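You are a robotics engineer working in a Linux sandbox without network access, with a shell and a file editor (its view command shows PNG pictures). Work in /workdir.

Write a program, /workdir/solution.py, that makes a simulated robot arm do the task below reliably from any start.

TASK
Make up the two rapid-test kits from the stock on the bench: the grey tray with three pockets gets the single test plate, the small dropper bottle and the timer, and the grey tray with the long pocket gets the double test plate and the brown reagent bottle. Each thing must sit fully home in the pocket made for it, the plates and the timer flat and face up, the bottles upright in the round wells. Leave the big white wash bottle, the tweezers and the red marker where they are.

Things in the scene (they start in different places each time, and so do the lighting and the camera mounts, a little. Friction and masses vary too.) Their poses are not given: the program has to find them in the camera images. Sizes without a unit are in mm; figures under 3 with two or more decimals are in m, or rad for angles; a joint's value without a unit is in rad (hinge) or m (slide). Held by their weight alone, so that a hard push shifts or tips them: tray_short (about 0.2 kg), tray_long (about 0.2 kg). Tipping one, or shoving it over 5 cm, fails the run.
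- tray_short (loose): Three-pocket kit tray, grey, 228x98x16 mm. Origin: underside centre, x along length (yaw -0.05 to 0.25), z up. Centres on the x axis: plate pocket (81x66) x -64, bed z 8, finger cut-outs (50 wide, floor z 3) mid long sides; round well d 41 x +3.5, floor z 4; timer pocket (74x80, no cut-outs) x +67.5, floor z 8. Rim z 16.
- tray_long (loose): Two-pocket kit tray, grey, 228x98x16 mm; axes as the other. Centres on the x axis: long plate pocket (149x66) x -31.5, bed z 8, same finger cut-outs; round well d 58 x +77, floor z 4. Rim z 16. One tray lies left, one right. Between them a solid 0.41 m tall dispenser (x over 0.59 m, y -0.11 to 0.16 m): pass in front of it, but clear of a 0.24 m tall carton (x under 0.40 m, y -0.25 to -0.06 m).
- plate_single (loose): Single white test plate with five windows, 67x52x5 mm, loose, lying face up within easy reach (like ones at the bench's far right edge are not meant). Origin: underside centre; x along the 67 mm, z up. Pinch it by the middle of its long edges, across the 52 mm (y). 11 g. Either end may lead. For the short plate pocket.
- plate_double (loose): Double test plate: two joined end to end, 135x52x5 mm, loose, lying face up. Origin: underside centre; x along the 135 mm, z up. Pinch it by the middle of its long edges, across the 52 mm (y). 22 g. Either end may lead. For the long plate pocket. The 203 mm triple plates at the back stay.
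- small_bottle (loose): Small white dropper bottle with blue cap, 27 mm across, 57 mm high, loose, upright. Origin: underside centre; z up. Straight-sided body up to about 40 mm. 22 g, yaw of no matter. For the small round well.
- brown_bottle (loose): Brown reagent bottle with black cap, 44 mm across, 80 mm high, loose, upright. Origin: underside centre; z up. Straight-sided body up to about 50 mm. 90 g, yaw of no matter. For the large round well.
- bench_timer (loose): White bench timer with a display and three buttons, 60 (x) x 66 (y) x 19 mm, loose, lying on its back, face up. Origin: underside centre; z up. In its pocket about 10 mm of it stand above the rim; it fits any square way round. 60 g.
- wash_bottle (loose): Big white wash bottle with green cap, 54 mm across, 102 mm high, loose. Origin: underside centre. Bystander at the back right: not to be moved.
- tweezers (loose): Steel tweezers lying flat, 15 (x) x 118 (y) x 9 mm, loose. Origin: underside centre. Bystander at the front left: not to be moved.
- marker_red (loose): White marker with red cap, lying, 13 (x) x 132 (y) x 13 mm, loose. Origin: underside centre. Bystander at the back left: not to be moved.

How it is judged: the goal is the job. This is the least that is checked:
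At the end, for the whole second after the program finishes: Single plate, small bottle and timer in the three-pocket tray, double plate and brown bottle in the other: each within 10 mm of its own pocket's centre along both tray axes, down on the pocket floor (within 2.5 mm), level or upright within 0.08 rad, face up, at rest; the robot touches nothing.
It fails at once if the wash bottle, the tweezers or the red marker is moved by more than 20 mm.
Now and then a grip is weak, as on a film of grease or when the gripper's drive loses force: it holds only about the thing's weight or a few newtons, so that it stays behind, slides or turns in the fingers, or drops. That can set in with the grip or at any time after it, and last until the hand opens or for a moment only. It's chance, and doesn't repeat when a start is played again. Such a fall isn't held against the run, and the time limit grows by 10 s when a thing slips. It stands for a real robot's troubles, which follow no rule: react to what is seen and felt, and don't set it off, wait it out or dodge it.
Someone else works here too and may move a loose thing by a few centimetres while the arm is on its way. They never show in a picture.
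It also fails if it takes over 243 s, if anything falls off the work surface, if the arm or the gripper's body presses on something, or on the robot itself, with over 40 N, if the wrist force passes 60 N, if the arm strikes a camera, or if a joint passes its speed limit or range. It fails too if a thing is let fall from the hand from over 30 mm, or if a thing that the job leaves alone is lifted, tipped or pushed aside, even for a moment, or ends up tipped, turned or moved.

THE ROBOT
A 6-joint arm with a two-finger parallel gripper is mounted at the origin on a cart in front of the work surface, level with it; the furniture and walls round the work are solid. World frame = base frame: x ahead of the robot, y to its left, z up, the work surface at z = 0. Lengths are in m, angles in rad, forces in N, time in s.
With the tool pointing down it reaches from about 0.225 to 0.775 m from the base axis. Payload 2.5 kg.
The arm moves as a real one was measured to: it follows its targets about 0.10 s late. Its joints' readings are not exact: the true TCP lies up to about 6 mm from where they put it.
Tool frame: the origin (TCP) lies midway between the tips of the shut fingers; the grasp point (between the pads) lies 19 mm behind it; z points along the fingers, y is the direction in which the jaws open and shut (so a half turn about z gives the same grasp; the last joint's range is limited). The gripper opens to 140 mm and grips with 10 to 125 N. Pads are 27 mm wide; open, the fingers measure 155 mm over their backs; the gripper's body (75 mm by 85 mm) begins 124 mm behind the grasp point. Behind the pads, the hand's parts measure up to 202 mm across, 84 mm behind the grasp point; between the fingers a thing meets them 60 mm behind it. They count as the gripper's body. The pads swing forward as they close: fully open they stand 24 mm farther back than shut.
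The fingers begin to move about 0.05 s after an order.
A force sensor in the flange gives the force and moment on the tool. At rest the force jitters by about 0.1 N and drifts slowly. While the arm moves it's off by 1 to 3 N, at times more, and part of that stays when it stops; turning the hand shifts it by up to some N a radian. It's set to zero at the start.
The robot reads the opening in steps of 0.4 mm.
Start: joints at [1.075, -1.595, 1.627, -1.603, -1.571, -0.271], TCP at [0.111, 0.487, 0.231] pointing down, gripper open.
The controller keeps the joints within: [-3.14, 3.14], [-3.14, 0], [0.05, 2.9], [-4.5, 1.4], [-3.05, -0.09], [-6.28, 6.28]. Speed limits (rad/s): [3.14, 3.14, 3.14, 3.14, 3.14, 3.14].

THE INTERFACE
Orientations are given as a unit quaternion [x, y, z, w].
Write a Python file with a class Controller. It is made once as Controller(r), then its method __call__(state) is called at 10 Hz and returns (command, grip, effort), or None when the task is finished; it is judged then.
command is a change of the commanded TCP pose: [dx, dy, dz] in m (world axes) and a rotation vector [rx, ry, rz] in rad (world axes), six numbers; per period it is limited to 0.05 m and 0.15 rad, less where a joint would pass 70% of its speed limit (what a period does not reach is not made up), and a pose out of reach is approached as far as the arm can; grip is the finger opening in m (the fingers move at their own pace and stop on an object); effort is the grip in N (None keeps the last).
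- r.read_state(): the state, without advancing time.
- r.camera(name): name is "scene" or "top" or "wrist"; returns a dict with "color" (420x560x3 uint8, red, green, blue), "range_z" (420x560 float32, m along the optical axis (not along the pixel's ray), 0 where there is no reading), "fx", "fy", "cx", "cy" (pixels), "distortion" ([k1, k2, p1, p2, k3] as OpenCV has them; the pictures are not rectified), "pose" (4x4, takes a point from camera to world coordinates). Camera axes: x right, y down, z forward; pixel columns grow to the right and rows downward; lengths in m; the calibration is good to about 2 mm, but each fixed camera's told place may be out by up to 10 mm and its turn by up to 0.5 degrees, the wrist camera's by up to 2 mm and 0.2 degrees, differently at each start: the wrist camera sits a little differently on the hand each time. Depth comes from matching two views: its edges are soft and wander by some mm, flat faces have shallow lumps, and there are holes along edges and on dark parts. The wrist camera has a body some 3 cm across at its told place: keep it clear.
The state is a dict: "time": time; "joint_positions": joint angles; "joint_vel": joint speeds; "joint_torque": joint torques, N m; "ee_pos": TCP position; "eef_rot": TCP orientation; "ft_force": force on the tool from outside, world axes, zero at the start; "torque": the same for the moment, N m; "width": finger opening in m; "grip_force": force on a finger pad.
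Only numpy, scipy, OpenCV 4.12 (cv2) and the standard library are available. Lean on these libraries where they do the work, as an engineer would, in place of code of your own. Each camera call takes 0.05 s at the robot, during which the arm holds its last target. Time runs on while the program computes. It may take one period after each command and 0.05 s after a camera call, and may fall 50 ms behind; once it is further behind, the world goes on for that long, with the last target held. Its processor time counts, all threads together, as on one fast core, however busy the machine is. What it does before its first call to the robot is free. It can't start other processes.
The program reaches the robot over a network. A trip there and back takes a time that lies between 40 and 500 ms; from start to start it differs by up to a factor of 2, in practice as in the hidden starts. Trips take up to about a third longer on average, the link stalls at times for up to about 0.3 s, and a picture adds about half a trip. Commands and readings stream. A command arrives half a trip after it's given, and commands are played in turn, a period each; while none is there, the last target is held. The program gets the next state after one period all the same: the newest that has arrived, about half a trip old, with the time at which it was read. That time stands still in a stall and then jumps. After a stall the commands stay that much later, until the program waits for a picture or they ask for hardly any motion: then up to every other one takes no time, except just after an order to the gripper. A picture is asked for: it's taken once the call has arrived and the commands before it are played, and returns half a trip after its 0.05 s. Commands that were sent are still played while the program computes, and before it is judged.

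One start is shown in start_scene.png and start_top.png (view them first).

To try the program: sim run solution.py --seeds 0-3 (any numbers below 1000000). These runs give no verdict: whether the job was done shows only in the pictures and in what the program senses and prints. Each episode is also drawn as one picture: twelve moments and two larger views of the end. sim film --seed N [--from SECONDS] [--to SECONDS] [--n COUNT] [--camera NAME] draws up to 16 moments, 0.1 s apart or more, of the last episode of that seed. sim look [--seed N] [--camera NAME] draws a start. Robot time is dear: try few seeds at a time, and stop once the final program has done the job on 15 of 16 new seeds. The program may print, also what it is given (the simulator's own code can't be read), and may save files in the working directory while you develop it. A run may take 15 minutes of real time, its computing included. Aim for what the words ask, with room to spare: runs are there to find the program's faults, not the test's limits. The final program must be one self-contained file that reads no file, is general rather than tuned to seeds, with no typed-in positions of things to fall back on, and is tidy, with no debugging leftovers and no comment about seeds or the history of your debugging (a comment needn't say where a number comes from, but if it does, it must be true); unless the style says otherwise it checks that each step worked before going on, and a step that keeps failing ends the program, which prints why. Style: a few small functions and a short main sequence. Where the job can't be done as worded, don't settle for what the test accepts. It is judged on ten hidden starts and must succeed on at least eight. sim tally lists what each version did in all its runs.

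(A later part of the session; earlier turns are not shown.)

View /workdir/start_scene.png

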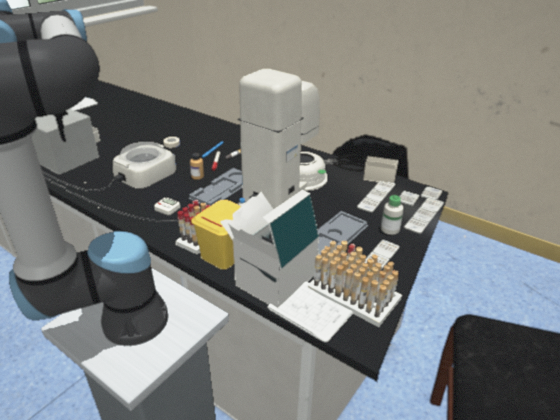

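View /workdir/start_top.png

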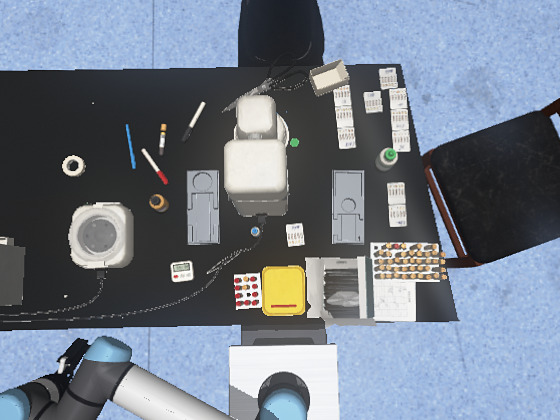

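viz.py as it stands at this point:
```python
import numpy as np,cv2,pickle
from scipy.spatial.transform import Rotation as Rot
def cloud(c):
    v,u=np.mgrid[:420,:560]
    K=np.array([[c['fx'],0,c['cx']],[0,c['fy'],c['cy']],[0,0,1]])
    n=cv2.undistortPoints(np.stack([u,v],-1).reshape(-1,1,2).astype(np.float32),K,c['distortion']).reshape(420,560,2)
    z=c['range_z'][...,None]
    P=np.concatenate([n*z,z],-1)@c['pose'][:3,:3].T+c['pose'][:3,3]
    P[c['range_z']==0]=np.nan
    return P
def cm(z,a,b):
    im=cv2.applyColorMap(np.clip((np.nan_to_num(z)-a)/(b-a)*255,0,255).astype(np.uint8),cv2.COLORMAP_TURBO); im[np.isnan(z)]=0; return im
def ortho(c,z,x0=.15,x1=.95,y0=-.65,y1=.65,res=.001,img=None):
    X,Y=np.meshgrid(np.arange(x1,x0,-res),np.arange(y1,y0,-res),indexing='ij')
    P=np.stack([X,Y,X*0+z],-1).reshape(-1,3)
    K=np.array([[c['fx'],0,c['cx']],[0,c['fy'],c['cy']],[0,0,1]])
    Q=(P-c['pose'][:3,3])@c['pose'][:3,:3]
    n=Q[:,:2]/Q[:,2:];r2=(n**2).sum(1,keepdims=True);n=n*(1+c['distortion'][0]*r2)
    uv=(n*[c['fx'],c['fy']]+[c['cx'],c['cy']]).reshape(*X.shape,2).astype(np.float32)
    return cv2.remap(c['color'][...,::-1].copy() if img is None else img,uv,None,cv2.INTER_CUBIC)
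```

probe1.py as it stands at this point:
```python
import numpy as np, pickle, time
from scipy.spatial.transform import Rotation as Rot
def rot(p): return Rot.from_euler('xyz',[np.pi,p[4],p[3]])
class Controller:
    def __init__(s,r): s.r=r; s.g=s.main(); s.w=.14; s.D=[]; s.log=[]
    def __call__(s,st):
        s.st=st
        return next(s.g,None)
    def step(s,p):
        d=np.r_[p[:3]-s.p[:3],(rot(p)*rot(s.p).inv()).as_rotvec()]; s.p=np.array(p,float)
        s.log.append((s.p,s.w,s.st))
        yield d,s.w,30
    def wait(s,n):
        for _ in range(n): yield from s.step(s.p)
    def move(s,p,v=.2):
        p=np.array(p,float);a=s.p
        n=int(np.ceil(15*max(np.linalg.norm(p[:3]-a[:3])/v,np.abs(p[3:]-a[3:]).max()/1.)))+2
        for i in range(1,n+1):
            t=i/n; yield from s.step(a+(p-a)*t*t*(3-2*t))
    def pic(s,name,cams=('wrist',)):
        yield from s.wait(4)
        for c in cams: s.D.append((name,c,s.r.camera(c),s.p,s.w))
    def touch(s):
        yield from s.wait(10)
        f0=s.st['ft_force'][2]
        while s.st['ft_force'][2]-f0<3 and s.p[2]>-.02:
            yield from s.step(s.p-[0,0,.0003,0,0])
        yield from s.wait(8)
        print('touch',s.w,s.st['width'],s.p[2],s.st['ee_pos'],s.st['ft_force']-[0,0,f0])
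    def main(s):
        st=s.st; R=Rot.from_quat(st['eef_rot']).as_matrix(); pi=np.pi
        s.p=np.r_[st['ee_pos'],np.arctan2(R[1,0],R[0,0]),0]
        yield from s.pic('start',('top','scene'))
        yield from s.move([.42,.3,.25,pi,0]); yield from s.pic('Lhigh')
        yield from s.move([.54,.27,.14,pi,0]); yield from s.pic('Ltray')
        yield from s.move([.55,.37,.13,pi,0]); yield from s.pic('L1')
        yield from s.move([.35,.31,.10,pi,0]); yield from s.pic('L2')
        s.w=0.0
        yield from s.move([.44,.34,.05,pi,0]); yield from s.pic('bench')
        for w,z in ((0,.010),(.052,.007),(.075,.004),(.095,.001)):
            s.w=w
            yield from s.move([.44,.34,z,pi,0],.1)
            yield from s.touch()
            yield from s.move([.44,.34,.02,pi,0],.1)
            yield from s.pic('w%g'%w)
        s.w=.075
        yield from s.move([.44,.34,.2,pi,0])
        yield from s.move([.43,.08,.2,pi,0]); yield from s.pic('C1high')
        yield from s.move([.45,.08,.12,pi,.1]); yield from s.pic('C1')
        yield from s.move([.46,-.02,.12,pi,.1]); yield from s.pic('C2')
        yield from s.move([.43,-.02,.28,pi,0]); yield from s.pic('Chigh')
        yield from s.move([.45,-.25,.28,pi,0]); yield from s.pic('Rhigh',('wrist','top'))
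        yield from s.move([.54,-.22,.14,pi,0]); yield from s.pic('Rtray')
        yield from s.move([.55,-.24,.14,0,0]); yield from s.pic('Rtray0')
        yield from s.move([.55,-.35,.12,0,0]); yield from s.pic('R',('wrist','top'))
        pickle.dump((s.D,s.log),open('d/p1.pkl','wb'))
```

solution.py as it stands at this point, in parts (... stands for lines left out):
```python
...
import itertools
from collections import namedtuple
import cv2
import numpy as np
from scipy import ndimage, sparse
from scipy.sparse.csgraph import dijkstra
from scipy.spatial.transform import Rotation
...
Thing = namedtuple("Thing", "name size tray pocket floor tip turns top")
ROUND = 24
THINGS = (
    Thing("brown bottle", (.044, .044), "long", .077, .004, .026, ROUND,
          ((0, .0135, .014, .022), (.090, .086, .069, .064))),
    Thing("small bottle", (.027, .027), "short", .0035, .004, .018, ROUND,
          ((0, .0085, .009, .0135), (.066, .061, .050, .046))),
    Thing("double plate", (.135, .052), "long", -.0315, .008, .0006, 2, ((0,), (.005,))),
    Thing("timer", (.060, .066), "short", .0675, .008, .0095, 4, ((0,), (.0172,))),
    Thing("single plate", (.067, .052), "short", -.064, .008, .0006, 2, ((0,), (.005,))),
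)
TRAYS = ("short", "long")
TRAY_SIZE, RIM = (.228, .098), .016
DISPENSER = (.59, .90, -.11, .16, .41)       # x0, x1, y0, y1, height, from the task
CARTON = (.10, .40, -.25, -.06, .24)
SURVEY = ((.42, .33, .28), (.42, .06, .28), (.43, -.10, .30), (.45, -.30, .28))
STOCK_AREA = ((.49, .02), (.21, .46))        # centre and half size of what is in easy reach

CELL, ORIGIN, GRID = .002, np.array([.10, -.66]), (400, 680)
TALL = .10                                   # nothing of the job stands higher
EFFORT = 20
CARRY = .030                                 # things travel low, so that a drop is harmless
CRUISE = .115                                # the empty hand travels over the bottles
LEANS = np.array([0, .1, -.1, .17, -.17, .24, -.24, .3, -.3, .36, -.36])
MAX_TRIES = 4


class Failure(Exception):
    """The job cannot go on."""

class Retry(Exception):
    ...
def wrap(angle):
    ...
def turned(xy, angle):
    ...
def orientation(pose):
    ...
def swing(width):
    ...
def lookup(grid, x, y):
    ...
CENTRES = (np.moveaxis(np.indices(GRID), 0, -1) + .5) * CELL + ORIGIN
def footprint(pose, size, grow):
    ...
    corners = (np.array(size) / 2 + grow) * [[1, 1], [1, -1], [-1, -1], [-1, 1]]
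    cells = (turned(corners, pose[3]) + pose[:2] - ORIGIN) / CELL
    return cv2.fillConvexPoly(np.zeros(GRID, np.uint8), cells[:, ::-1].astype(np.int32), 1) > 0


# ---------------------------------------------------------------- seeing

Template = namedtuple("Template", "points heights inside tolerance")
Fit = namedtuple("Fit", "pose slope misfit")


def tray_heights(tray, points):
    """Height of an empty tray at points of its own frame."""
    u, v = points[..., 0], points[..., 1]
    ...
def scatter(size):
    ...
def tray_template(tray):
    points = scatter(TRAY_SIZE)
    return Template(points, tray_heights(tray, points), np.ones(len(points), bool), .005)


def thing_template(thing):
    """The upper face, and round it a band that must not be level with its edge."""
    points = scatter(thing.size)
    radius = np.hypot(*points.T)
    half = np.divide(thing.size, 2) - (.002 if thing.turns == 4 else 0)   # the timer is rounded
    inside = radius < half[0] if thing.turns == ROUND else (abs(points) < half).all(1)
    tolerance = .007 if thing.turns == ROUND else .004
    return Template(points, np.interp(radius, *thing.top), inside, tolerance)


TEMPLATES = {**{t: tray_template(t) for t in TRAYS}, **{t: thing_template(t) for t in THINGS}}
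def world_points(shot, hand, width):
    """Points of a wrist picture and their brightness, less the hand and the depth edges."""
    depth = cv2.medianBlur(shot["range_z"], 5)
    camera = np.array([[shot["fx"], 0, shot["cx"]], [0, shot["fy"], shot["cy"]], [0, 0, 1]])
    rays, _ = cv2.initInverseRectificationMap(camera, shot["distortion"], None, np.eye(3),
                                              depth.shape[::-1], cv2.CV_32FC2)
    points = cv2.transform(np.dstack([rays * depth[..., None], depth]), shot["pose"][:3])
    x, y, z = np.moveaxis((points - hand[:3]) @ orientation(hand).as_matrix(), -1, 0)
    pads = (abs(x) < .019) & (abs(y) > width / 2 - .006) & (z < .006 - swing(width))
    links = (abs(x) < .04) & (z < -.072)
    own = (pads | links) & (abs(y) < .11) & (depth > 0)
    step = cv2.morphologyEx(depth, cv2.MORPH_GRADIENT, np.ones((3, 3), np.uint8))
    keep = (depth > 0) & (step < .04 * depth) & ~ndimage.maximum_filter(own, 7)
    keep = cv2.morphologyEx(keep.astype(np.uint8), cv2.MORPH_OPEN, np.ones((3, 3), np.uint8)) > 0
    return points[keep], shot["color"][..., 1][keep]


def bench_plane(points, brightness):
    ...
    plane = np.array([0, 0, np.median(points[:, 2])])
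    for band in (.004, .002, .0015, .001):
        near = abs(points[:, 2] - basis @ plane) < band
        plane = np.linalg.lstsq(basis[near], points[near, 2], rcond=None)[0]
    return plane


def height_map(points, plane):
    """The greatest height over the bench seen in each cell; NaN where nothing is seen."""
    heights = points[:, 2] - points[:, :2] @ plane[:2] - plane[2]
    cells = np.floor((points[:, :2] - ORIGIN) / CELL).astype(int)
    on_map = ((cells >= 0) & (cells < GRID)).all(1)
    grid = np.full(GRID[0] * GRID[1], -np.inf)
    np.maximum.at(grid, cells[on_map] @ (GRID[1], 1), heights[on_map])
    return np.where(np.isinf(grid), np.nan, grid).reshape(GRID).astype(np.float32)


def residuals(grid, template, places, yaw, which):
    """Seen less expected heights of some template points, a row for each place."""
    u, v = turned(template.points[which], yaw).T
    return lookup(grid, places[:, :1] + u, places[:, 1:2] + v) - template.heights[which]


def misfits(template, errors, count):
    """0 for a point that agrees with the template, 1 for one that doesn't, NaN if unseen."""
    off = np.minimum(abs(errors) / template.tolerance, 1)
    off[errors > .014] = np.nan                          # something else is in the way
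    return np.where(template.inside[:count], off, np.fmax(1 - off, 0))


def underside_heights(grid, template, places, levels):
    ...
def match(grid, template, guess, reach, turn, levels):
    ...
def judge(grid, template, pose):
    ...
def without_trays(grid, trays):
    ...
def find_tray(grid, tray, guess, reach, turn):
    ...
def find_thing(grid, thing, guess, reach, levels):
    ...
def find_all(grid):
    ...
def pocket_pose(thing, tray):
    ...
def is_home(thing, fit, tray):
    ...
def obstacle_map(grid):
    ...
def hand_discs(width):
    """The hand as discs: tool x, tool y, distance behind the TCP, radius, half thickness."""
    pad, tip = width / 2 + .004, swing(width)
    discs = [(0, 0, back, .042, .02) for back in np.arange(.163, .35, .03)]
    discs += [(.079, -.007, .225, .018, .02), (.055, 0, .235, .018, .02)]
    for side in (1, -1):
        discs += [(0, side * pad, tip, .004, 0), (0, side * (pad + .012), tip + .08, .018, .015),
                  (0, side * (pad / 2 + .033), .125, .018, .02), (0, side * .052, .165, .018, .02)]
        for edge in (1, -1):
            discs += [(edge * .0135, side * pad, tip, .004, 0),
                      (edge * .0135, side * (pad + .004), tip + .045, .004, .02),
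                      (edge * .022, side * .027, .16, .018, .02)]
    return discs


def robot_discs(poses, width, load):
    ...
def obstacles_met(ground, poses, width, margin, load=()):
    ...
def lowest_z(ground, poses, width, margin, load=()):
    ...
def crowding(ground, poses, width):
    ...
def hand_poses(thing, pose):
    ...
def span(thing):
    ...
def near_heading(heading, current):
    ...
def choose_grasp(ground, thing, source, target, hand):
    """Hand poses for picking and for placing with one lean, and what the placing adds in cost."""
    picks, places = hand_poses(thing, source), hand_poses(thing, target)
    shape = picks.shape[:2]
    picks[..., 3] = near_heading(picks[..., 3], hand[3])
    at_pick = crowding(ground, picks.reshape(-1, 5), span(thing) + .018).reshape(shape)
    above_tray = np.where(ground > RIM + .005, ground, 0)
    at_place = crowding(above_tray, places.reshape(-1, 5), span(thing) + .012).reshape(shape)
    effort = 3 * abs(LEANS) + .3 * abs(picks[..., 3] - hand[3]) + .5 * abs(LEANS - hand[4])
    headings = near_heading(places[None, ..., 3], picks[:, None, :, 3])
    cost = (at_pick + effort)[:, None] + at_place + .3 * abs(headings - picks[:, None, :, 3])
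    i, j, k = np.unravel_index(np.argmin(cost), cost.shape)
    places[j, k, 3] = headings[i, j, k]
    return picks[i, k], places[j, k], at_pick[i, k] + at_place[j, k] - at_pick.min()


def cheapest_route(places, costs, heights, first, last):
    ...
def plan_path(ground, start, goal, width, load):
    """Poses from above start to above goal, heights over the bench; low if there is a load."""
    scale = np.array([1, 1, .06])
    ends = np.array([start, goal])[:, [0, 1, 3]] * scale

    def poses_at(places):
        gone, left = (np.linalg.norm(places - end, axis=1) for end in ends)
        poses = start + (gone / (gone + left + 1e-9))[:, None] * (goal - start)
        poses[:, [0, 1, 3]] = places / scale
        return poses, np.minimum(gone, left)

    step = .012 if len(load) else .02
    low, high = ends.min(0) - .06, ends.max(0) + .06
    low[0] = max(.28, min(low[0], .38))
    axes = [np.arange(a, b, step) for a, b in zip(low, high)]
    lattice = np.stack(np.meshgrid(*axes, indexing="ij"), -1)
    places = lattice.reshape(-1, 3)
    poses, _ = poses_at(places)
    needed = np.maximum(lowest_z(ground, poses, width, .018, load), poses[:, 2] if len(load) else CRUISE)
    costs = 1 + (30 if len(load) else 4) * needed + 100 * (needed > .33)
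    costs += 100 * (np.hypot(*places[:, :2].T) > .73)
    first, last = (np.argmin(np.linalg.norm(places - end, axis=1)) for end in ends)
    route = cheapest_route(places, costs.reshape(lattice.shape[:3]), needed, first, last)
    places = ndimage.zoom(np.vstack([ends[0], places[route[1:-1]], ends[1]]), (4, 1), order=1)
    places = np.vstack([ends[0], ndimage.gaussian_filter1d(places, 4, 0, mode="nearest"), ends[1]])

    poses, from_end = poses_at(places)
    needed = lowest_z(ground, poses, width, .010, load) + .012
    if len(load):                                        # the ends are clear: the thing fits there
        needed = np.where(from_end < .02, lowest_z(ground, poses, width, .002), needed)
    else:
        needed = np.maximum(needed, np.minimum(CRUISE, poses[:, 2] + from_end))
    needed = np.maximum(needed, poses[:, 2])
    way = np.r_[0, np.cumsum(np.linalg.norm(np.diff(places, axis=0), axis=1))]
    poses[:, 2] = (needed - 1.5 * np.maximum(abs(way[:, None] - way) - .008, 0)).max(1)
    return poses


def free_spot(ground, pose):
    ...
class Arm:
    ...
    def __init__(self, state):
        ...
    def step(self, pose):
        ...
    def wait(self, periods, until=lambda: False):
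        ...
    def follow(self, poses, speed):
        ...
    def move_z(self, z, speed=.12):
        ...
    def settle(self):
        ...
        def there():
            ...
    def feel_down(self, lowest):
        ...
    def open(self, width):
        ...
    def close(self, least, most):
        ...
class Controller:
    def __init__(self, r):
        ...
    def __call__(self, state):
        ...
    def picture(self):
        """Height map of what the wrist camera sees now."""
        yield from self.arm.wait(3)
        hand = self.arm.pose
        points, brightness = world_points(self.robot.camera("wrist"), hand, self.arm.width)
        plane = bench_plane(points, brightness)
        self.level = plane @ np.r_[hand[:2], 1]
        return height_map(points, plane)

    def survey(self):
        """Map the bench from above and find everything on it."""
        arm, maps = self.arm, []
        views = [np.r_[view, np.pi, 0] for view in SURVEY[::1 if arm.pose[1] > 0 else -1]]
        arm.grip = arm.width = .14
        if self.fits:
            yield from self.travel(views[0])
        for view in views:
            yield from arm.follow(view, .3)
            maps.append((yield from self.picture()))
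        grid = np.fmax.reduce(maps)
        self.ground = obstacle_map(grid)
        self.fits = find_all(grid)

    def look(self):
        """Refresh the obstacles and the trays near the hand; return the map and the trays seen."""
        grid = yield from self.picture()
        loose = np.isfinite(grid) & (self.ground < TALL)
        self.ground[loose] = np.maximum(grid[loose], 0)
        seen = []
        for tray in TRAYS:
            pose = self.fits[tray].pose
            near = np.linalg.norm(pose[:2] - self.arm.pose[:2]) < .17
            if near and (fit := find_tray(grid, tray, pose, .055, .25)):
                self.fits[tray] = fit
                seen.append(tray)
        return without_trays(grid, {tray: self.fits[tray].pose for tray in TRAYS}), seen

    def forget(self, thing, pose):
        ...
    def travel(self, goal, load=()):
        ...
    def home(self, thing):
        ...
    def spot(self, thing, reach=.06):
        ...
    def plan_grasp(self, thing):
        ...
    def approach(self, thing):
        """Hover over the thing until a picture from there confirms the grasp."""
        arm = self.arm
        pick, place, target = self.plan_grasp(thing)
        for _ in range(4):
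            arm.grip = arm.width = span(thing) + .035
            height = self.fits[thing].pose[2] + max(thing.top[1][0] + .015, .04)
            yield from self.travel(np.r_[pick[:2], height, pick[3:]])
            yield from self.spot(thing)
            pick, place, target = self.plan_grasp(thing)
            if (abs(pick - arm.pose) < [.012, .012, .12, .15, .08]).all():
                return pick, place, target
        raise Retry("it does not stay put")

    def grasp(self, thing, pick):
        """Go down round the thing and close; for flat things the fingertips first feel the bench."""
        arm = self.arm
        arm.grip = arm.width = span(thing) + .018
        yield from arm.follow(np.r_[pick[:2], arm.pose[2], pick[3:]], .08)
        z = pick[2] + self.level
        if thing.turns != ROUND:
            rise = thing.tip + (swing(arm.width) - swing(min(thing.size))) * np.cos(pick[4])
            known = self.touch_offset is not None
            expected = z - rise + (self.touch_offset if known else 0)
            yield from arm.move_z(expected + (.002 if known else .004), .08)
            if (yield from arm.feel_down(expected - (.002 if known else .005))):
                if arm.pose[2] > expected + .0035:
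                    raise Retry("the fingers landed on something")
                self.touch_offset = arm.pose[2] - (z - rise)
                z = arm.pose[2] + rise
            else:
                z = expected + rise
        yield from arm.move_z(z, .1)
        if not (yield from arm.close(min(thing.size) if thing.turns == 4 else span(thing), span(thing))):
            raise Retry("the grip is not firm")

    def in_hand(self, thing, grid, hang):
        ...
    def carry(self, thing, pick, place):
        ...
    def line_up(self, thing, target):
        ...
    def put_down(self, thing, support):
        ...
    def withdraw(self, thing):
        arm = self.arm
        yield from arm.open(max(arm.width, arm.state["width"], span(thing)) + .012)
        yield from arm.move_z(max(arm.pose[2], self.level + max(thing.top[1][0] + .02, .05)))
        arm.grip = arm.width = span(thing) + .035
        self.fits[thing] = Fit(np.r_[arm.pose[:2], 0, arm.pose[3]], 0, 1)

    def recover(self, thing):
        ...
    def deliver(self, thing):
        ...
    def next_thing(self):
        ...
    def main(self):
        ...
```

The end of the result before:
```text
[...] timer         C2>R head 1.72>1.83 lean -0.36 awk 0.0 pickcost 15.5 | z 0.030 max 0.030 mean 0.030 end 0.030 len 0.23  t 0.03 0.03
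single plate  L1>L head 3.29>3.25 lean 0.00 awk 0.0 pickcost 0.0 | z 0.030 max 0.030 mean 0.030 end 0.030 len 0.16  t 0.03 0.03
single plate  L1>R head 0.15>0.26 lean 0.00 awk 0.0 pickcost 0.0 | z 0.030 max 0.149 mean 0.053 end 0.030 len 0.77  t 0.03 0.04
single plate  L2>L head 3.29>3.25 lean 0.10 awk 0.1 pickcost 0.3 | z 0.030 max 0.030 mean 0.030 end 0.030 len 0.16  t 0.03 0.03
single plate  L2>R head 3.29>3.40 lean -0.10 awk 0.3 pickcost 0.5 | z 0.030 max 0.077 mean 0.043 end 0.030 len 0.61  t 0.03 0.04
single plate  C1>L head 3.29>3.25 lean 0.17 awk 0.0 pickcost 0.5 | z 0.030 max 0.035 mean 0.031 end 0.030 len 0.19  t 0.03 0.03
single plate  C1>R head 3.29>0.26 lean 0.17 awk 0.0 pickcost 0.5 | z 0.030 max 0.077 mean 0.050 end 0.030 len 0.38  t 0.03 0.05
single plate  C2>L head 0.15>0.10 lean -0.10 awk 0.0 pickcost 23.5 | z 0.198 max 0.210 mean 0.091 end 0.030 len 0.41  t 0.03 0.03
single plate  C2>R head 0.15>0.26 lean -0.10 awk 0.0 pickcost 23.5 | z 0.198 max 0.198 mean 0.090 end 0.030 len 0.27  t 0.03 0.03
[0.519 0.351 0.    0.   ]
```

```bash
cd /workdir; python3 - <<'E'
s=open('probe1.py').read()
s=s[:s.index("    def touch(s)")]+'''
    def creep(s,d,dist,name):
        yield from s.wait(10)
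        d=np.array(d,float);f0=s.st['ft_force'].copy();p0=s.p[:3].copy()
        for _ in range(500):
            f=s.st['ft_force']-f0
            if np.linalg.norm(f)>4 or (s.st['ee_pos']-p0)@d>dist: break
            lead=(s.p[:3]-s.st['ee_pos'])@d
            yield from s.step(s.p+np.r_[d*np.clip(.0013-lead,0,.0005),0,0])
        print(name,s.st['ee_pos'].round(4),f.round(1))
        yield from s.move(np.r_[p0,s.p[3:]],.05)
    def main(s):
        st=s.st; R=Rot.from_quat(st['eef_rot']).as_matrix(); pi=np.pi
        s.p=np.r_[st['ee_pos'],np.arctan2(R[1,0],R[0,0]),0]
        for v in ((.46,.34,.28,pi,.05),(.42,.14,.28,pi,0),(.43,-.06,.30,pi,0),(.48,-.29,.28,pi,.1)):
            yield from s.move(v,.3); yield from s.pic('s')
        pickle.dump((s.D,s.log),open('d/p2.pkl','wb'))
        s.w=0.
        yield from s.move([.43,-.075,.3,pi,0])
        yield from s.move([.385,-.075,.255,pi,0])
        yield from s.creep([0,0,-1],.08,'carton flap')
        yield from s.move([.44,.06,.26,pi,.3])
        yield from s.move([.505,.06,.20,pi,.3],.1)
        yield from s.creep([1,0,0],.025,'dispenser face')
        yield from s.move([.505,.056,.08,pi,.3],.1)
        yield from s.creep([0,0,-1],.03,'plug')
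        yield from s.move([.44,.06,.26,pi,.3])
'''
open('probe2.py','w').write(s)
E
sim run probe2.py --seeds 2
```

```text
seed 2: ran (83.74 s)
  peaks (forces smoothed over 0.04 s; joint_speed as a share of its limit): {'wrist_N': 2.08, 'joint_speed': 0.4}; upsets: ['plate_single was moved 19 mm at 64.5 s']
  printed:
    carton flap [ 0.385  -0.075   0.1747] [-0.3  0.3 -0. ]
    dispenser face [0.5302 0.06   0.2   ] [-0.3  0.1 -0.3]
    plug [0.505  0.056  0.0499] [ 0.  -0.   0.1]
seed 2 drawn, picture: /workdir/pics/film_3_2.png
1 run
```

```bash
cd /workdir; python3 - <<'E'
s=open('solution.py').read()
def rep(a,b,n=1):
    global s
    assert s.count(a)==n,(a,s.count(a))
    s=s.replace(a,b)
rep('SURVEY = ((.42, .33, .28), (.42, .06, .28), (.43, -.10, .30), (.45, -.30, .28))','SURVEY = ((.46, .34, .28, np.pi, .05), (.42, .14, .28, np.pi, 0),\n          (.43, -.06, .30, np.pi, 0), (.48, -.29, .28, np.pi, .1))')
rep("views = [np.r_[view, np.pi, 0] for view in SURVEY[::1 if arm.pose[1] > 0 else -1]]","views = np.array(SURVEY[::1 if arm.pose[1] > 0 else -1])")
rep("LEANS = np.array([0, .1, -.1, .17, -.17, .24, -.24, .3, -.3, .36, -.36])","LEANS = np.linspace(-.36, .36, 19)")
rep('return points[keep], shot["color"][..., 1][keep]','return points[keep], shot["color"].max(2)[keep]')
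a=s.index("def height_map(");b=s.index("def residuals(")
s=s[:a]+'''def height_map(points):
    """The greatest height seen in each cell; NaN where nothing is seen."""
    cells = np.floor((points[:, :2] - ORIGIN) / CELL).astype(int)
    on_map = ((cells >= 0) & (cells < GRID)).all(1)
    grid = np.full(GRID[0] * GRID[1], -np.inf, np.float32)
    np.maximum.at(grid, cells[on_map] @ (GRID[1], 1), points[on_map, 2])
    return np.where(np.isinf(grid), np.nan, grid).reshape(GRID)


def bench_maps(shot, hand, width):
    """Heights of everything, heights without the dark hanging cables, and the bench's z."""
    points, brightness = world_points(shot, hand, width)
    plane = bench_plane(points, brightness)
    points[:, 2] -= points[:, :2] @ plane[:2] + plane[2]
    dark = brightness < 1.8 * np.median(brightness[abs(points[:, 2]) < .001])
    cable = dark & (points[:, 2] > RIM + .005) & (points[:, 2] < .08)
    return height_map(points), height_map(points[~cable]), plane @ np.r_[hand[:2], 1]


'''+s[b:]
rep('''        """Height map of what the wrist camera sees now."""
        yield from self.arm.wait(3)
        hand = self.arm.pose
        points, brightness = world_points(self.robot.camera("wrist"), hand, self.arm.width)
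        plane = bench_plane(points, brightness)
        self.level = plane @ np.r_[hand[:2], 1]
        return height_map(points, plane)
''','''        """Height maps of what the wrist camera sees now: one for obstacles, one for things."""
        yield from self.arm.wait(3)
        *maps, self.level = bench_maps(self.robot.camera("wrist"), self.arm.pose, self.arm.width)
        return maps
''')
rep('''        grid = np.fmax.reduce(maps)
        self.ground = obstacle_map(grid)
''','''        everything, grid = np.fmax.reduce(maps)
        self.ground = obstacle_map(everything)
''')
rep('''        grid = yield from self.picture()
        loose = np.isfinite(grid) & (self.ground < TALL)
        self.ground[loose] = np.maximum(grid[loose], 0)
''','''        everything, grid = yield from self.picture()
        loose = np.isfinite(everything) & (self.ground < TALL)
        self.ground[loose] = np.maximum(everything[loose], 0)
''')
rep(".042",".04",2)
rep("(.079, -.007, .225, .018, .02), (.055, 0, .235, .018, .02)","(.079, -.007, .225, .016, .016), (.055, 0, .235, .016, .016)")
rep(", .018, .0",", .016, .0",4)
rep("lowest_z(ground, poses, width, .018, load)","lowest_z(ground, poses, width, .015, load)")
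rep("lowest_z(ground, poses, width, .010, load)","lowest_z(ground, poses, width, .008, load)")
rep("(30 if len(load) else 4)","(60 if len(load) else 4)")
rep("            arm.grip = arm.width = span(thing) + .035\n            height","            arm.grip = arm.width = span(thing) + .02\n            height")
rep("        arm.grip = arm.width = span(thing) + .018\n        yield from arm.follow(np.r_[pick","        yield from arm.follow(np.r_[pick")
rep("span(thing) + .018","span(thing) + .02")
rep("        arm = self.arm\n        yield from arm.follow(np.r_[pick","        arm = self.arm\n        arm.grip = arm.width = span(thing) + .02\n        yield from arm.follow(np.r_[pick")
open('solution.py','w').write(s)
E
cat > off.py <<'E'
from solution import *
import solution as S, pickle, time
from viz import cm
np.set_printoptions(precision=4,suppress=True,linewidth=200)
D,log=pickle.load(open('d/p2.pkl','rb'))
E,G=np.fmax.reduce([bench_maps(c,p,w)[:2] for _,_,c,p,w in D])
F=find_all(G)
for k,f in F.items(): print(getattr(k,'name',k),f)
gr=obstacle_map(E)
cv2.imwrite('m2.png',cv2.resize(np.vstack([cm(G,-.005,.1)[::-1,::-1],cm(gr,-.005,.3)[::-1,::-1]]),None,fx=2,fy=2,interpolation=0))
P={getattr(k,'name',k):f.pose for k,f in F.items()};P['long'],P['short']=P['short'],P['long']
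pickle.dump((gr,P),open('d/gr.pkl','wb'))
E
python3 off.py; python3 off2.py
cat > devtail.py <<'E'

import pickle as _pk, time as _tm
np.set_printoptions(precision=4,suppress=True,linewidth=200)
_C=Controller
class _R:
    def __init__(s,r,c): s.r=r; s.c=c
    def read_state(s): return s.r.read_state()
    def camera(s,n):
        im=s.r.camera(n); s.c.shots.append((s.c.arm.state['time'],im,s.c.arm.pose.copy(),s.c.arm.width)); return im
class Controller(_C):
    def __init__(s,r):
        s.shots=[];s.log=[];s.txt=[]; _C.__init__(s,_R(r,s))
    def say(s,*a): s.txt.append('%.1f '%s.arm.state['time']+' '.join(str(x) for x in a))
    def __call__(s,st):
        try: o=_C.__call__(s,st)
        except Exception:
            import traceback; print(traceback.format_exc()); o=None
        s.log.append((st,s.arm.pose.copy(),s.arm.grip))
        if o is None:
            n='d/run_%d'%int(_tm.time()*10)
            _pk.dump((s.shots,s.log),open(n+'.pkl','wb')); open(n+'.txt','w').write('\n'.join(s.txt)+'\n'); print(n)
            for t in THINGS:
                if t in s.fits:
                    f=s.fits[t];tr=s.fits[t.tray].pose;o_=f.pose-pocket_pose(t,tr);print(' ',t.name,(np.r_[turned(o_[:2],-tr[3]),o_[2]]*1000).round(1),end=';')
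        return o
def _wrapgen(name):
    f=getattr(_C,name)
    def g(s,*a):
        s.say('>',name,*[getattr(x,'name',x) if not (isinstance(x,np.ndarray) and x.ndim>1) else 'load' for x in a])
        r=yield from f(s,*a)
        if name=='spot': s.say('  seen',s.fits[a[0]].pose,'%.2f %.2f'%s.fits[a[0]][1:])
        if name=='survey':
            for k,v in s.fits.items(): s.say('  ',getattr(k,'name',k),v.pose,'%.2f %.2f'%v[1:])
        if name=='look':
            for k in r[1]: s.say('  tray',k,s.fits[k].pose,'%.2f'%s.fits[k].misfit)
        if name=='grasp': s.say('  width %.4f touch'%s.arm.width,s.touch_offset,'level %.4f'%s.level)
        return r
    setattr(Controller,name,g)
for _n in ('survey','travel','spot','approach','grasp','carry','line_up','put_down','withdraw','recover','look'): _wrapgen(_n)
def _ih(s,thing,grid,hang):
    p=_C.in_hand(s,thing,grid,hang); s.say('  in hand',(np.r_[turned(p[:2]-s.arm.pose[:2],-s.arm.pose[3]),s.arm.pose[2]-s.level-p[2]-hang]*1000).round(1)); return p
Controller.in_hand=_ih
E
cat > dev.sh <<'E'
cat solution.py devtail.py > dev.py; sim run dev.py --seeds $1
E
```

View /workdir/m2.png

```text
short Fit(pose=array([0.5541, 0.2351, 0.0003, 0.    ]), slope=np.float64(0.004438885368034978), misfit=np.float64(0.2760801563175192))
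long Fit(pose=array([ 0.5695, -0.1931,  0.0003, -0.018 ]), slope=np.float64(0.0024894524201982834), misfit=np.float64(0.257878537468921))
brown bottle Fit(pose=array([ 0.488 , -0.044 ,  0.0008,  0.1   ]), slope=np.float64(0.04846584388450409), misfit=np.float64(0.13421547786843652))
small bottle Fit(pose=array([0.408 , 0.464 , 0.0055, 0.1   ]), slope=np.float64(0.26684992898265153), misfit=np.float64(0.18366500794739038))
double plate Fit(pose=array([ 0.5667, -0.356 ,  0.0001,  0.0029]), slope=np.float64(0.0011481313164789144), misfit=np.float64(0.10705927418266704))
timer Fit(pose=array([0.358 , 0.3087, 0.0004, 0.0966]), slope=np.float64(0.0016766063774441326), misfit=np.float64(0.12950785441551993))
single plate Fit(pose=array([0.4894, 0.0807, 0.0006, 0.1482]), slope=np.float64(0.010613589164941735), misfit=np.float64(0.2117853637847774))
brown bottle  L1>L head 3.03>2.88 lean 0.32 awk 0.0 pickcost 0.0 | z 0.030 max 0.030 mean 0.030 end 0.030 len 0.15  t 0.04 0.04
brown bottle  L1>R head 3.29>3.39 lean 0.04 awk 0.0 pickcost 0.0 | z 0.030 max 0.035 mean 0.031 end 0.030 len 0.70  t 0.03 0.07
brown bottle  L2>L head 3.03>2.88 lean 0.32 awk 0.0 pickcost 0.0 | z 0.030 max 0.030 mean 0.030 end 0.030 len 0.30  t 0.04 0.04
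brown bottle  L2>R head 3.29>3.39 lean 0.04 awk 0.0 pickcost 0.0 | z 0.030 max 0.035 mean 0.031 end 0.030 len 0.64  t 0.03 0.07
brown bottle  C1>L head 3.03>2.88 lean 0.32 awk 0.5 pickcost 0.9 | z 0.030 max 0.030 mean 0.030 end 0.030 len 0.25  t 0.03 0.04
brown bottle  C1>R head 3.03>3.39 lean 0.16 awk 0.0 pickcost 0.3 | z 0.057 max 0.076 mean 0.037 end 0.030 len 0.40  t 0.03 0.05
brown bottle  C2>L head 1.98>-0.26 lean -0.36 awk 0.0 pickcost 0.0 | z 0.048 max 0.088 mean 0.046 end 0.030 len 0.43  t 0.03 0.07
brown bottle  C2>R head 2.77>3.39 lean 0.04 awk 0.0 pickcost 0.0 | z 0.030 max 0.030 mean 0.030 end 0.030 len 0.25  t 0.04 0.05
small bottle  L1>L head 3.03>3.14 lean 0.04 awk 0.0 pickcost 0.0 | z 0.030 max 0.030 mean 0.030 end 0.030 len 0.13  t 0.04 0.04
small bottle  L1>R head 3.03>3.12 lean 0.00 awk 0.0 pickcost 0.0 | z 0.030 max 0.035 mean 0.031 end 0.030 len 0.63  t 0.04 0.06
small bottle  L2>L head 3.03>3.14 lean 0.04 awk 0.0 pickcost 0.0 | z 0.030 max 0.030 mean 0.030 end 0.030 len 0.23  t 0.04 0.04
small bottle  L2>R head 3.03>3.12 lean 0.00 awk 0.0 pickcost 0.0 | z 0.030 max 0.035 mean 0.031 end 0.030 len 0.57  t 0.04 0.07
small bottle  C1>L head 3.03>3.14 lean 0.12 awk 0.2 pickcost 1.2 | z 0.043 max 0.043 mean 0.031 end 0.030 len 0.19  t 0.04 0.04
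small bottle  C1>R head 3.03>3.12 lean 0.12 awk 0.2 pickcost 1.2 | z 0.056 max 0.076 mean 0.044 end 0.030 len 0.34  t 0.04 0.04
small bottle  C2>L head 2.77>2.62 lean 0.04 awk 0.0 pickcost 0.0 | z 0.030 max 0.035 mean 0.031 end 0.030 len 0.31  t 0.04 0.04
small bottle  C2>R head 2.77>2.60 lean 0.00 awk 0.0 pickcost 0.0 | z 0.030 max 0.030 mean 0.030 end 0.030 len 0.19  t 0.04 0.04
double plate  R>L head 3.29>3.14 lean 0.00 awk 0.0 pickcost 0.0 | z 0.030 max 0.076 mean 0.037 end 0.030 len 0.71  t 0.03 0.06
double plate  R>R head 3.29>3.12 lean 0.00 awk 0.0 pickcost 0.0 | z 0.030 max 0.030 mean 0.030 end 0.030 len 0.17  t 0.03 0.04
timer         L1>L head 3.29>3.14 lean 0.32 awk 5.5 pickcost 0.0 | z 0.030 max 0.030 mean 0.030 end 0.030 len 0.16  t 0.03 0.04
timer         L1>R head 3.29>4.69 lean 0.04 awk 0.0 pickcost 0.0 | z 0.030 max 0.039 mean 0.032 end 0.030 len 0.69  t 0.03 0.10
timer         L2>L head 3.29>3.14 lean 0.32 awk 5.5 pickcost 0.0 | z 0.030 max 0.030 mean 0.030 end 0.030 len 0.29  t 0.03 0.04
timer         L2>R head 3.29>4.69 lean 0.04 awk 0.0 pickcost 0.0 | z 0.030 max 0.039 mean 0.032 end 0.030 len 0.62  t 0.03 0.10
timer         C1>L head 3.29>3.14 lean 0.32 awk 5.5 pickcost 0.5 | z 0.030 max 0.035 mean 0.031 end 0.030 len 0.28  t 0.03 0.04
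timer         C1>R head 3.29>4.69 lean 0.12 awk 0.0 pickcost 0.5 | z 0.030 max 0.046 mean 0.034 end 0.030 len 0.37  t 0.03 0.06
timer         C2>L head 1.72>0.00 lean -0.32 awk 12.5 pickcost 10.5 | z 0.122 max 0.143 mean 0.056 end 0.030 len 0.46  t 0.03 0.06
timer         C2>R head 0.15>1.55 lean -0.12 awk 0.5 pickcost 3.5 | z 0.030 max 0.030 mean 0.030 end 0.030 len 0.24  t 0.03 0.05
single plate  L1>L head 3.29>3.14 lean 0.00 awk 0.0 pickcost 0.0 | z 0.030 max 0.030 mean 0.030 end 0.030 len 0.16  t 0.03 0.04
single plate  L1>R head 3.29>3.12 lean -0.04 awk 0.0 pickcost 0.0 | z 0.030 max 0.041 mean 0.033 end 0.030 len 0.61  t 0.03 0.05
single plate  L2>L head 3.29>3.14 lean 0.08 awk 0.0 pickcost 0.4 | z 0.030 max 0.030 mean 0.030 end 0.030 len 0.16  t 0.03 0.03
single plate  L2>R head 3.29>3.12 lean -0.04 awk 0.2 pickcost 0.6 | z 0.030 max 0.041 mean 0.032 end 0.030 len 0.54  t 0.03 0.05
single plate  C1>L head 3.29>3.14 lean 0.12 awk 0.1 pickcost 1.5 | z 0.057 max 0.057 mean 0.034 end 0.030 len 0.18  t 0.03 0.03
single plate  C1>R head 3.29>-0.02 lean 0.12 awk 0.1 pickcost 1.5 | z 0.057 max 0.073 mean 0.037 end 0.030 len 0.35  t 0.03 0.05
single plate  C2>L head 0.15>0.00 lean -0.12 awk 0.0 pickcost 6.0 | z 0.030 max 0.035 mean 0.031 end 0.030 len 0.31  t 0.03 0.04
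single plate  C2>R head 0.15>-0.02 lean -0.12 awk 0.0 pickcost 6.0 | z 0.030 max 0.030 mean 0.030 end 0.030 len 0.16  t 0.03 0.03
[0.495 0.349 0.    0.   ]
```

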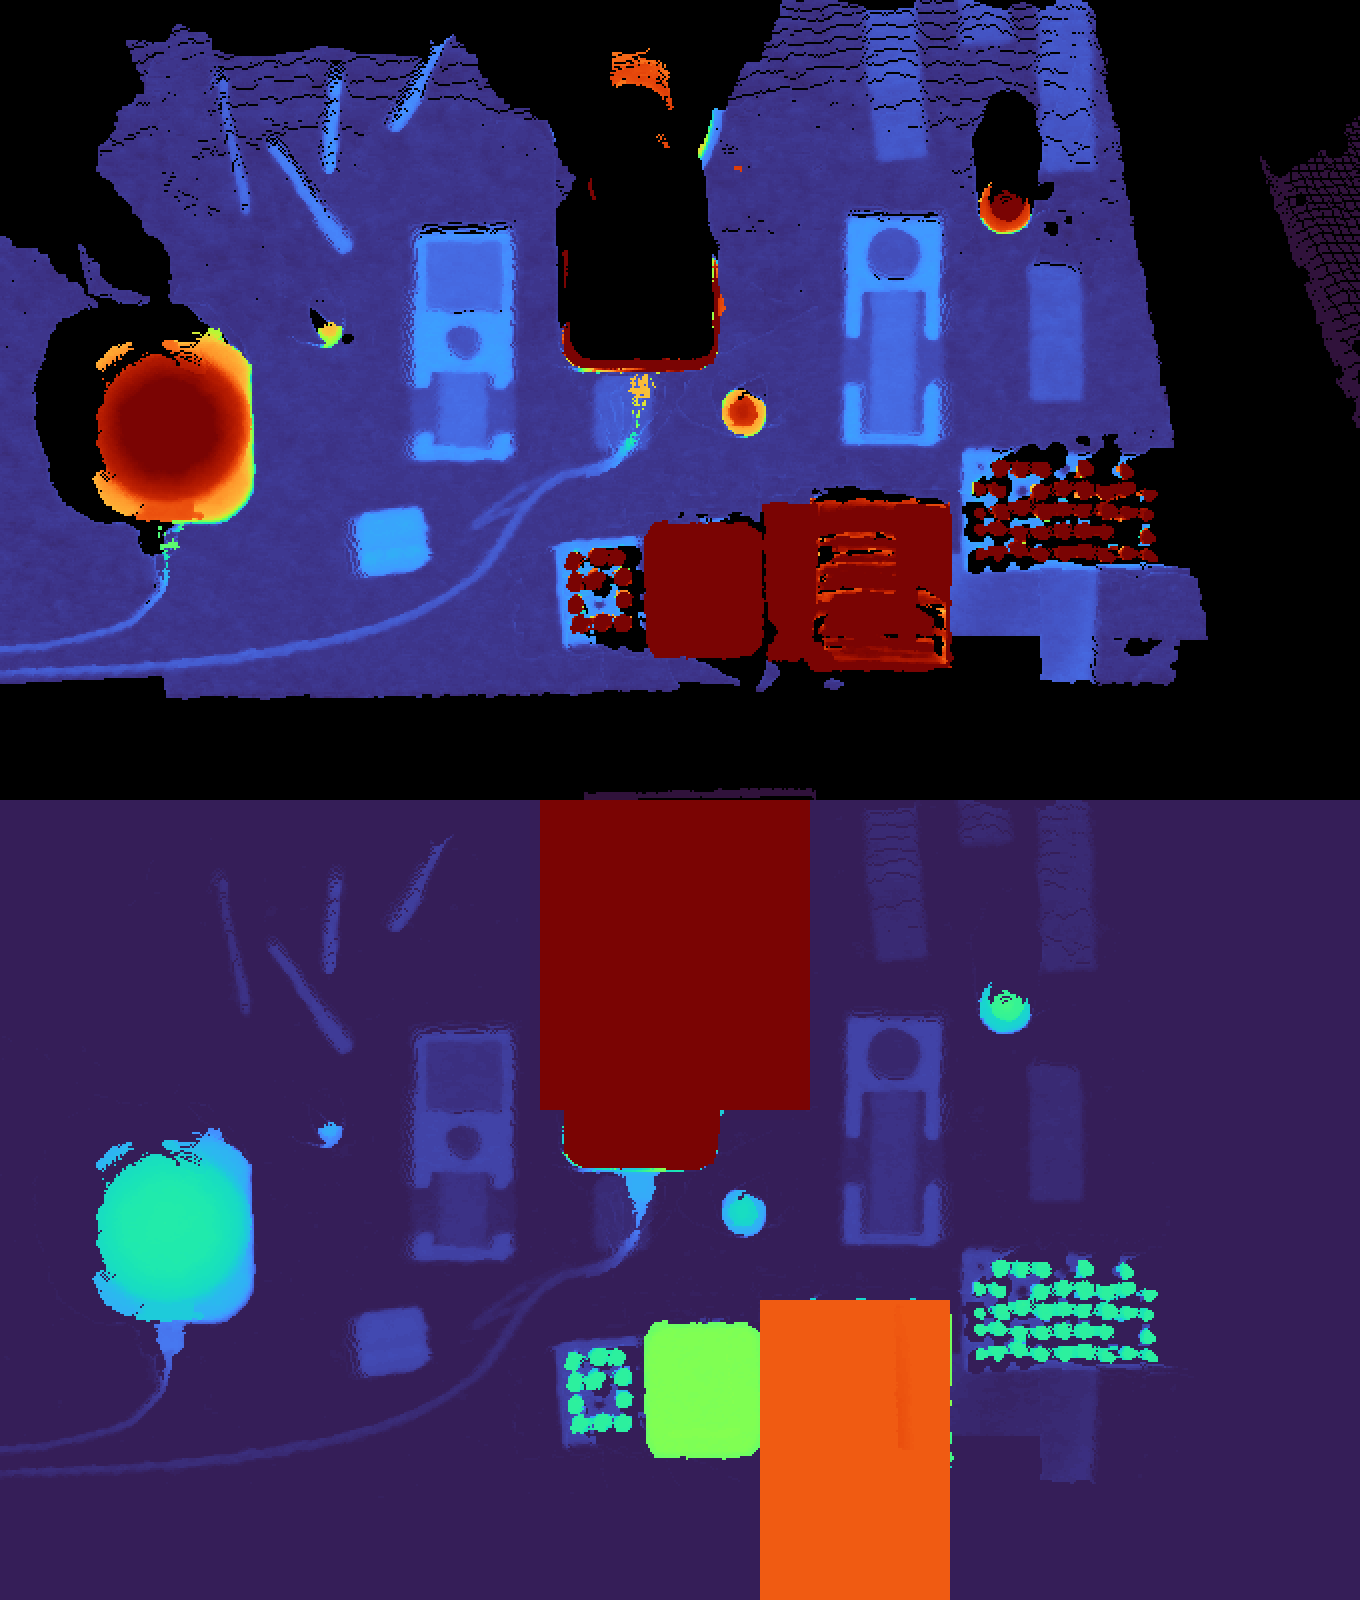

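```bash
cd /workdir; cat > rep.py <<'E'
class Ed:
    def __enter__(s): s.s=open('solution.py').read(); return s
    def __call__(s,a,b,n=1):
        assert s.s.count(a)==n,(a,s.s.count(a)); s.s=s.s.replace(a,b)
    def between(s,a,b,new):
        i=s.s.index(a);j=s.s.index(b,i);s.s=s.s[:i]+new+s.s[j:]
    def __exit__(s,e,*a):
        if e is None: open('solution.py','w').write(s.s)
E
python3 - <<'E'
from rep import Ed
with Ed() as r:
    r('"points heights inside tolerance"','"points heights inside tolerance drop"')
    r("np.ones(len(points), bool), .005)","np.ones(len(points), bool), .005, 1)")
    r("a band that must not be level with its edge","a band that must lie well below its edge")
    r("""    tolerance = .007 if thing.turns == ROUND else .004
    return Template(points, np.interp(radius, *thing.top), inside, tolerance)""","""    tolerance, drop = (.007, .03) if thing.turns == ROUND else (.004, .004)
    return Template(points, np.interp(radius, *thing.top), inside, tolerance, drop)""")
    r("""    return np.where(template.inside[:count], off, np.fmax(1 - off, 0))""","""    high = np.fmax(np.minimum(1 + errors / template.drop, 1), 0)
    return np.where(template.inside[:count], off, high)""")
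E
cat >> off.py <<'E'
def second(G,F):
    g=without_trays(G,{k:F[k].pose for k in TRAYS})
    for t in THINGS:
        g2=g.copy();g2[footprint(F[t].pose,t.size,.01)]=0
        print(t.name,'%.2f'%F[t].misfit,[ (f.pose[:3].round(3),round(f.misfit,2)) for a in [(np.r_[STOCK_AREA[0],0,.1],STOCK_AREA[1],(0,.001))]+[(F[k].pose,(.13,.08),(0,RIM)) for k in TRAYS] if (f:=find_thing(g2,t,*a))])
second(G,F)
D,log=pickle.load(open('d/p1.pkl','rb'))
E,G=np.fmax.reduce([bench_maps(c,p,w)[:2] for n,k,c,p,w in D if 'high' in n and k=='wrist'])
F=find_all(G);second(G,F)
E
python3 off.py
```

```text
short Fit(pose=array([0.5541, 0.2351, 0.0003, 0.    ]), slope=np.float64(0.004438885368034978), misfit=np.float64(0.2760801563175192))
long Fit(pose=array([ 0.5695, -0.1931,  0.0003, -0.018 ]), slope=np.float64(0.0024894524201982834), misfit=np.float64(0.257878537468921))
brown bottle Fit(pose=array([ 0.4873, -0.044 ,  0.0008,  0.1   ]), slope=np.float64(0.06347981292452687), misfit=np.float64(0.14578420031788983))
small bottle Fit(pose=array([ 0.5707,  0.3707, -0.0006,  0.1   ]), slope=np.float64(0.07972343563837041), misfit=np.float64(0.1899413233741058))
double plate Fit(pose=array([ 0.5667, -0.356 ,  0.0001,  0.0029]), slope=np.float64(0.0011481313164789144), misfit=np.float64(0.10705927418266704))
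timer Fit(pose=array([0.358 , 0.3087, 0.0004, 0.0966]), slope=np.float64(0.0016766063774441326), misfit=np.float64(0.12950785441551993))
single plate Fit(pose=array([0.4866, 0.0787, 0.0006, 0.0341]), slope=np.float64(0.002590662034646554), misfit=np.float64(0.262781386693782))
brown bottle 0.15 []
small bottle 0.19 []
double plate 0.11 [(array([0.518, 0.077, 0.   ]), np.float64(0.31)), (array([ 0.643,  0.187, -0.005]), np.float64(0.32)), (array([ 0.7  , -0.273, -0.005]), np.float64(0.4))]
timer 0.13 [(array([ 0.422, -0.289, -0.002]), np.float64(0.35))]
single plate 0.26 [(array([ 0.601, -0.355,  0.   ]), np.float64(0.16)), (array([ 0.703, -0.273, -0.005]), np.float64(0.41))]
brown bottle 0.15 []
small bottle 0.16 []
double plate 0.10 [(array([0.514, 0.069, 0.   ]), np.float64(0.27)), (array([ 0.659, -0.122, -0.005]), np.float64(0.36)), (array([ 0.672,  0.283, -0.005]), np.float64(0.37))]
timer 0.12 [(array([ 0.425, -0.284, -0.002]), np.float64(0.37)), (array([ 0.423, -0.283, -0.002]), np.float64(0.36))]
single plate 0.21 [(array([ 0.537, -0.388,  0.   ]), np.float64(0.14)), (array([ 0.43 , -0.288,  0.01 ]), np.float64(0.39))]
```

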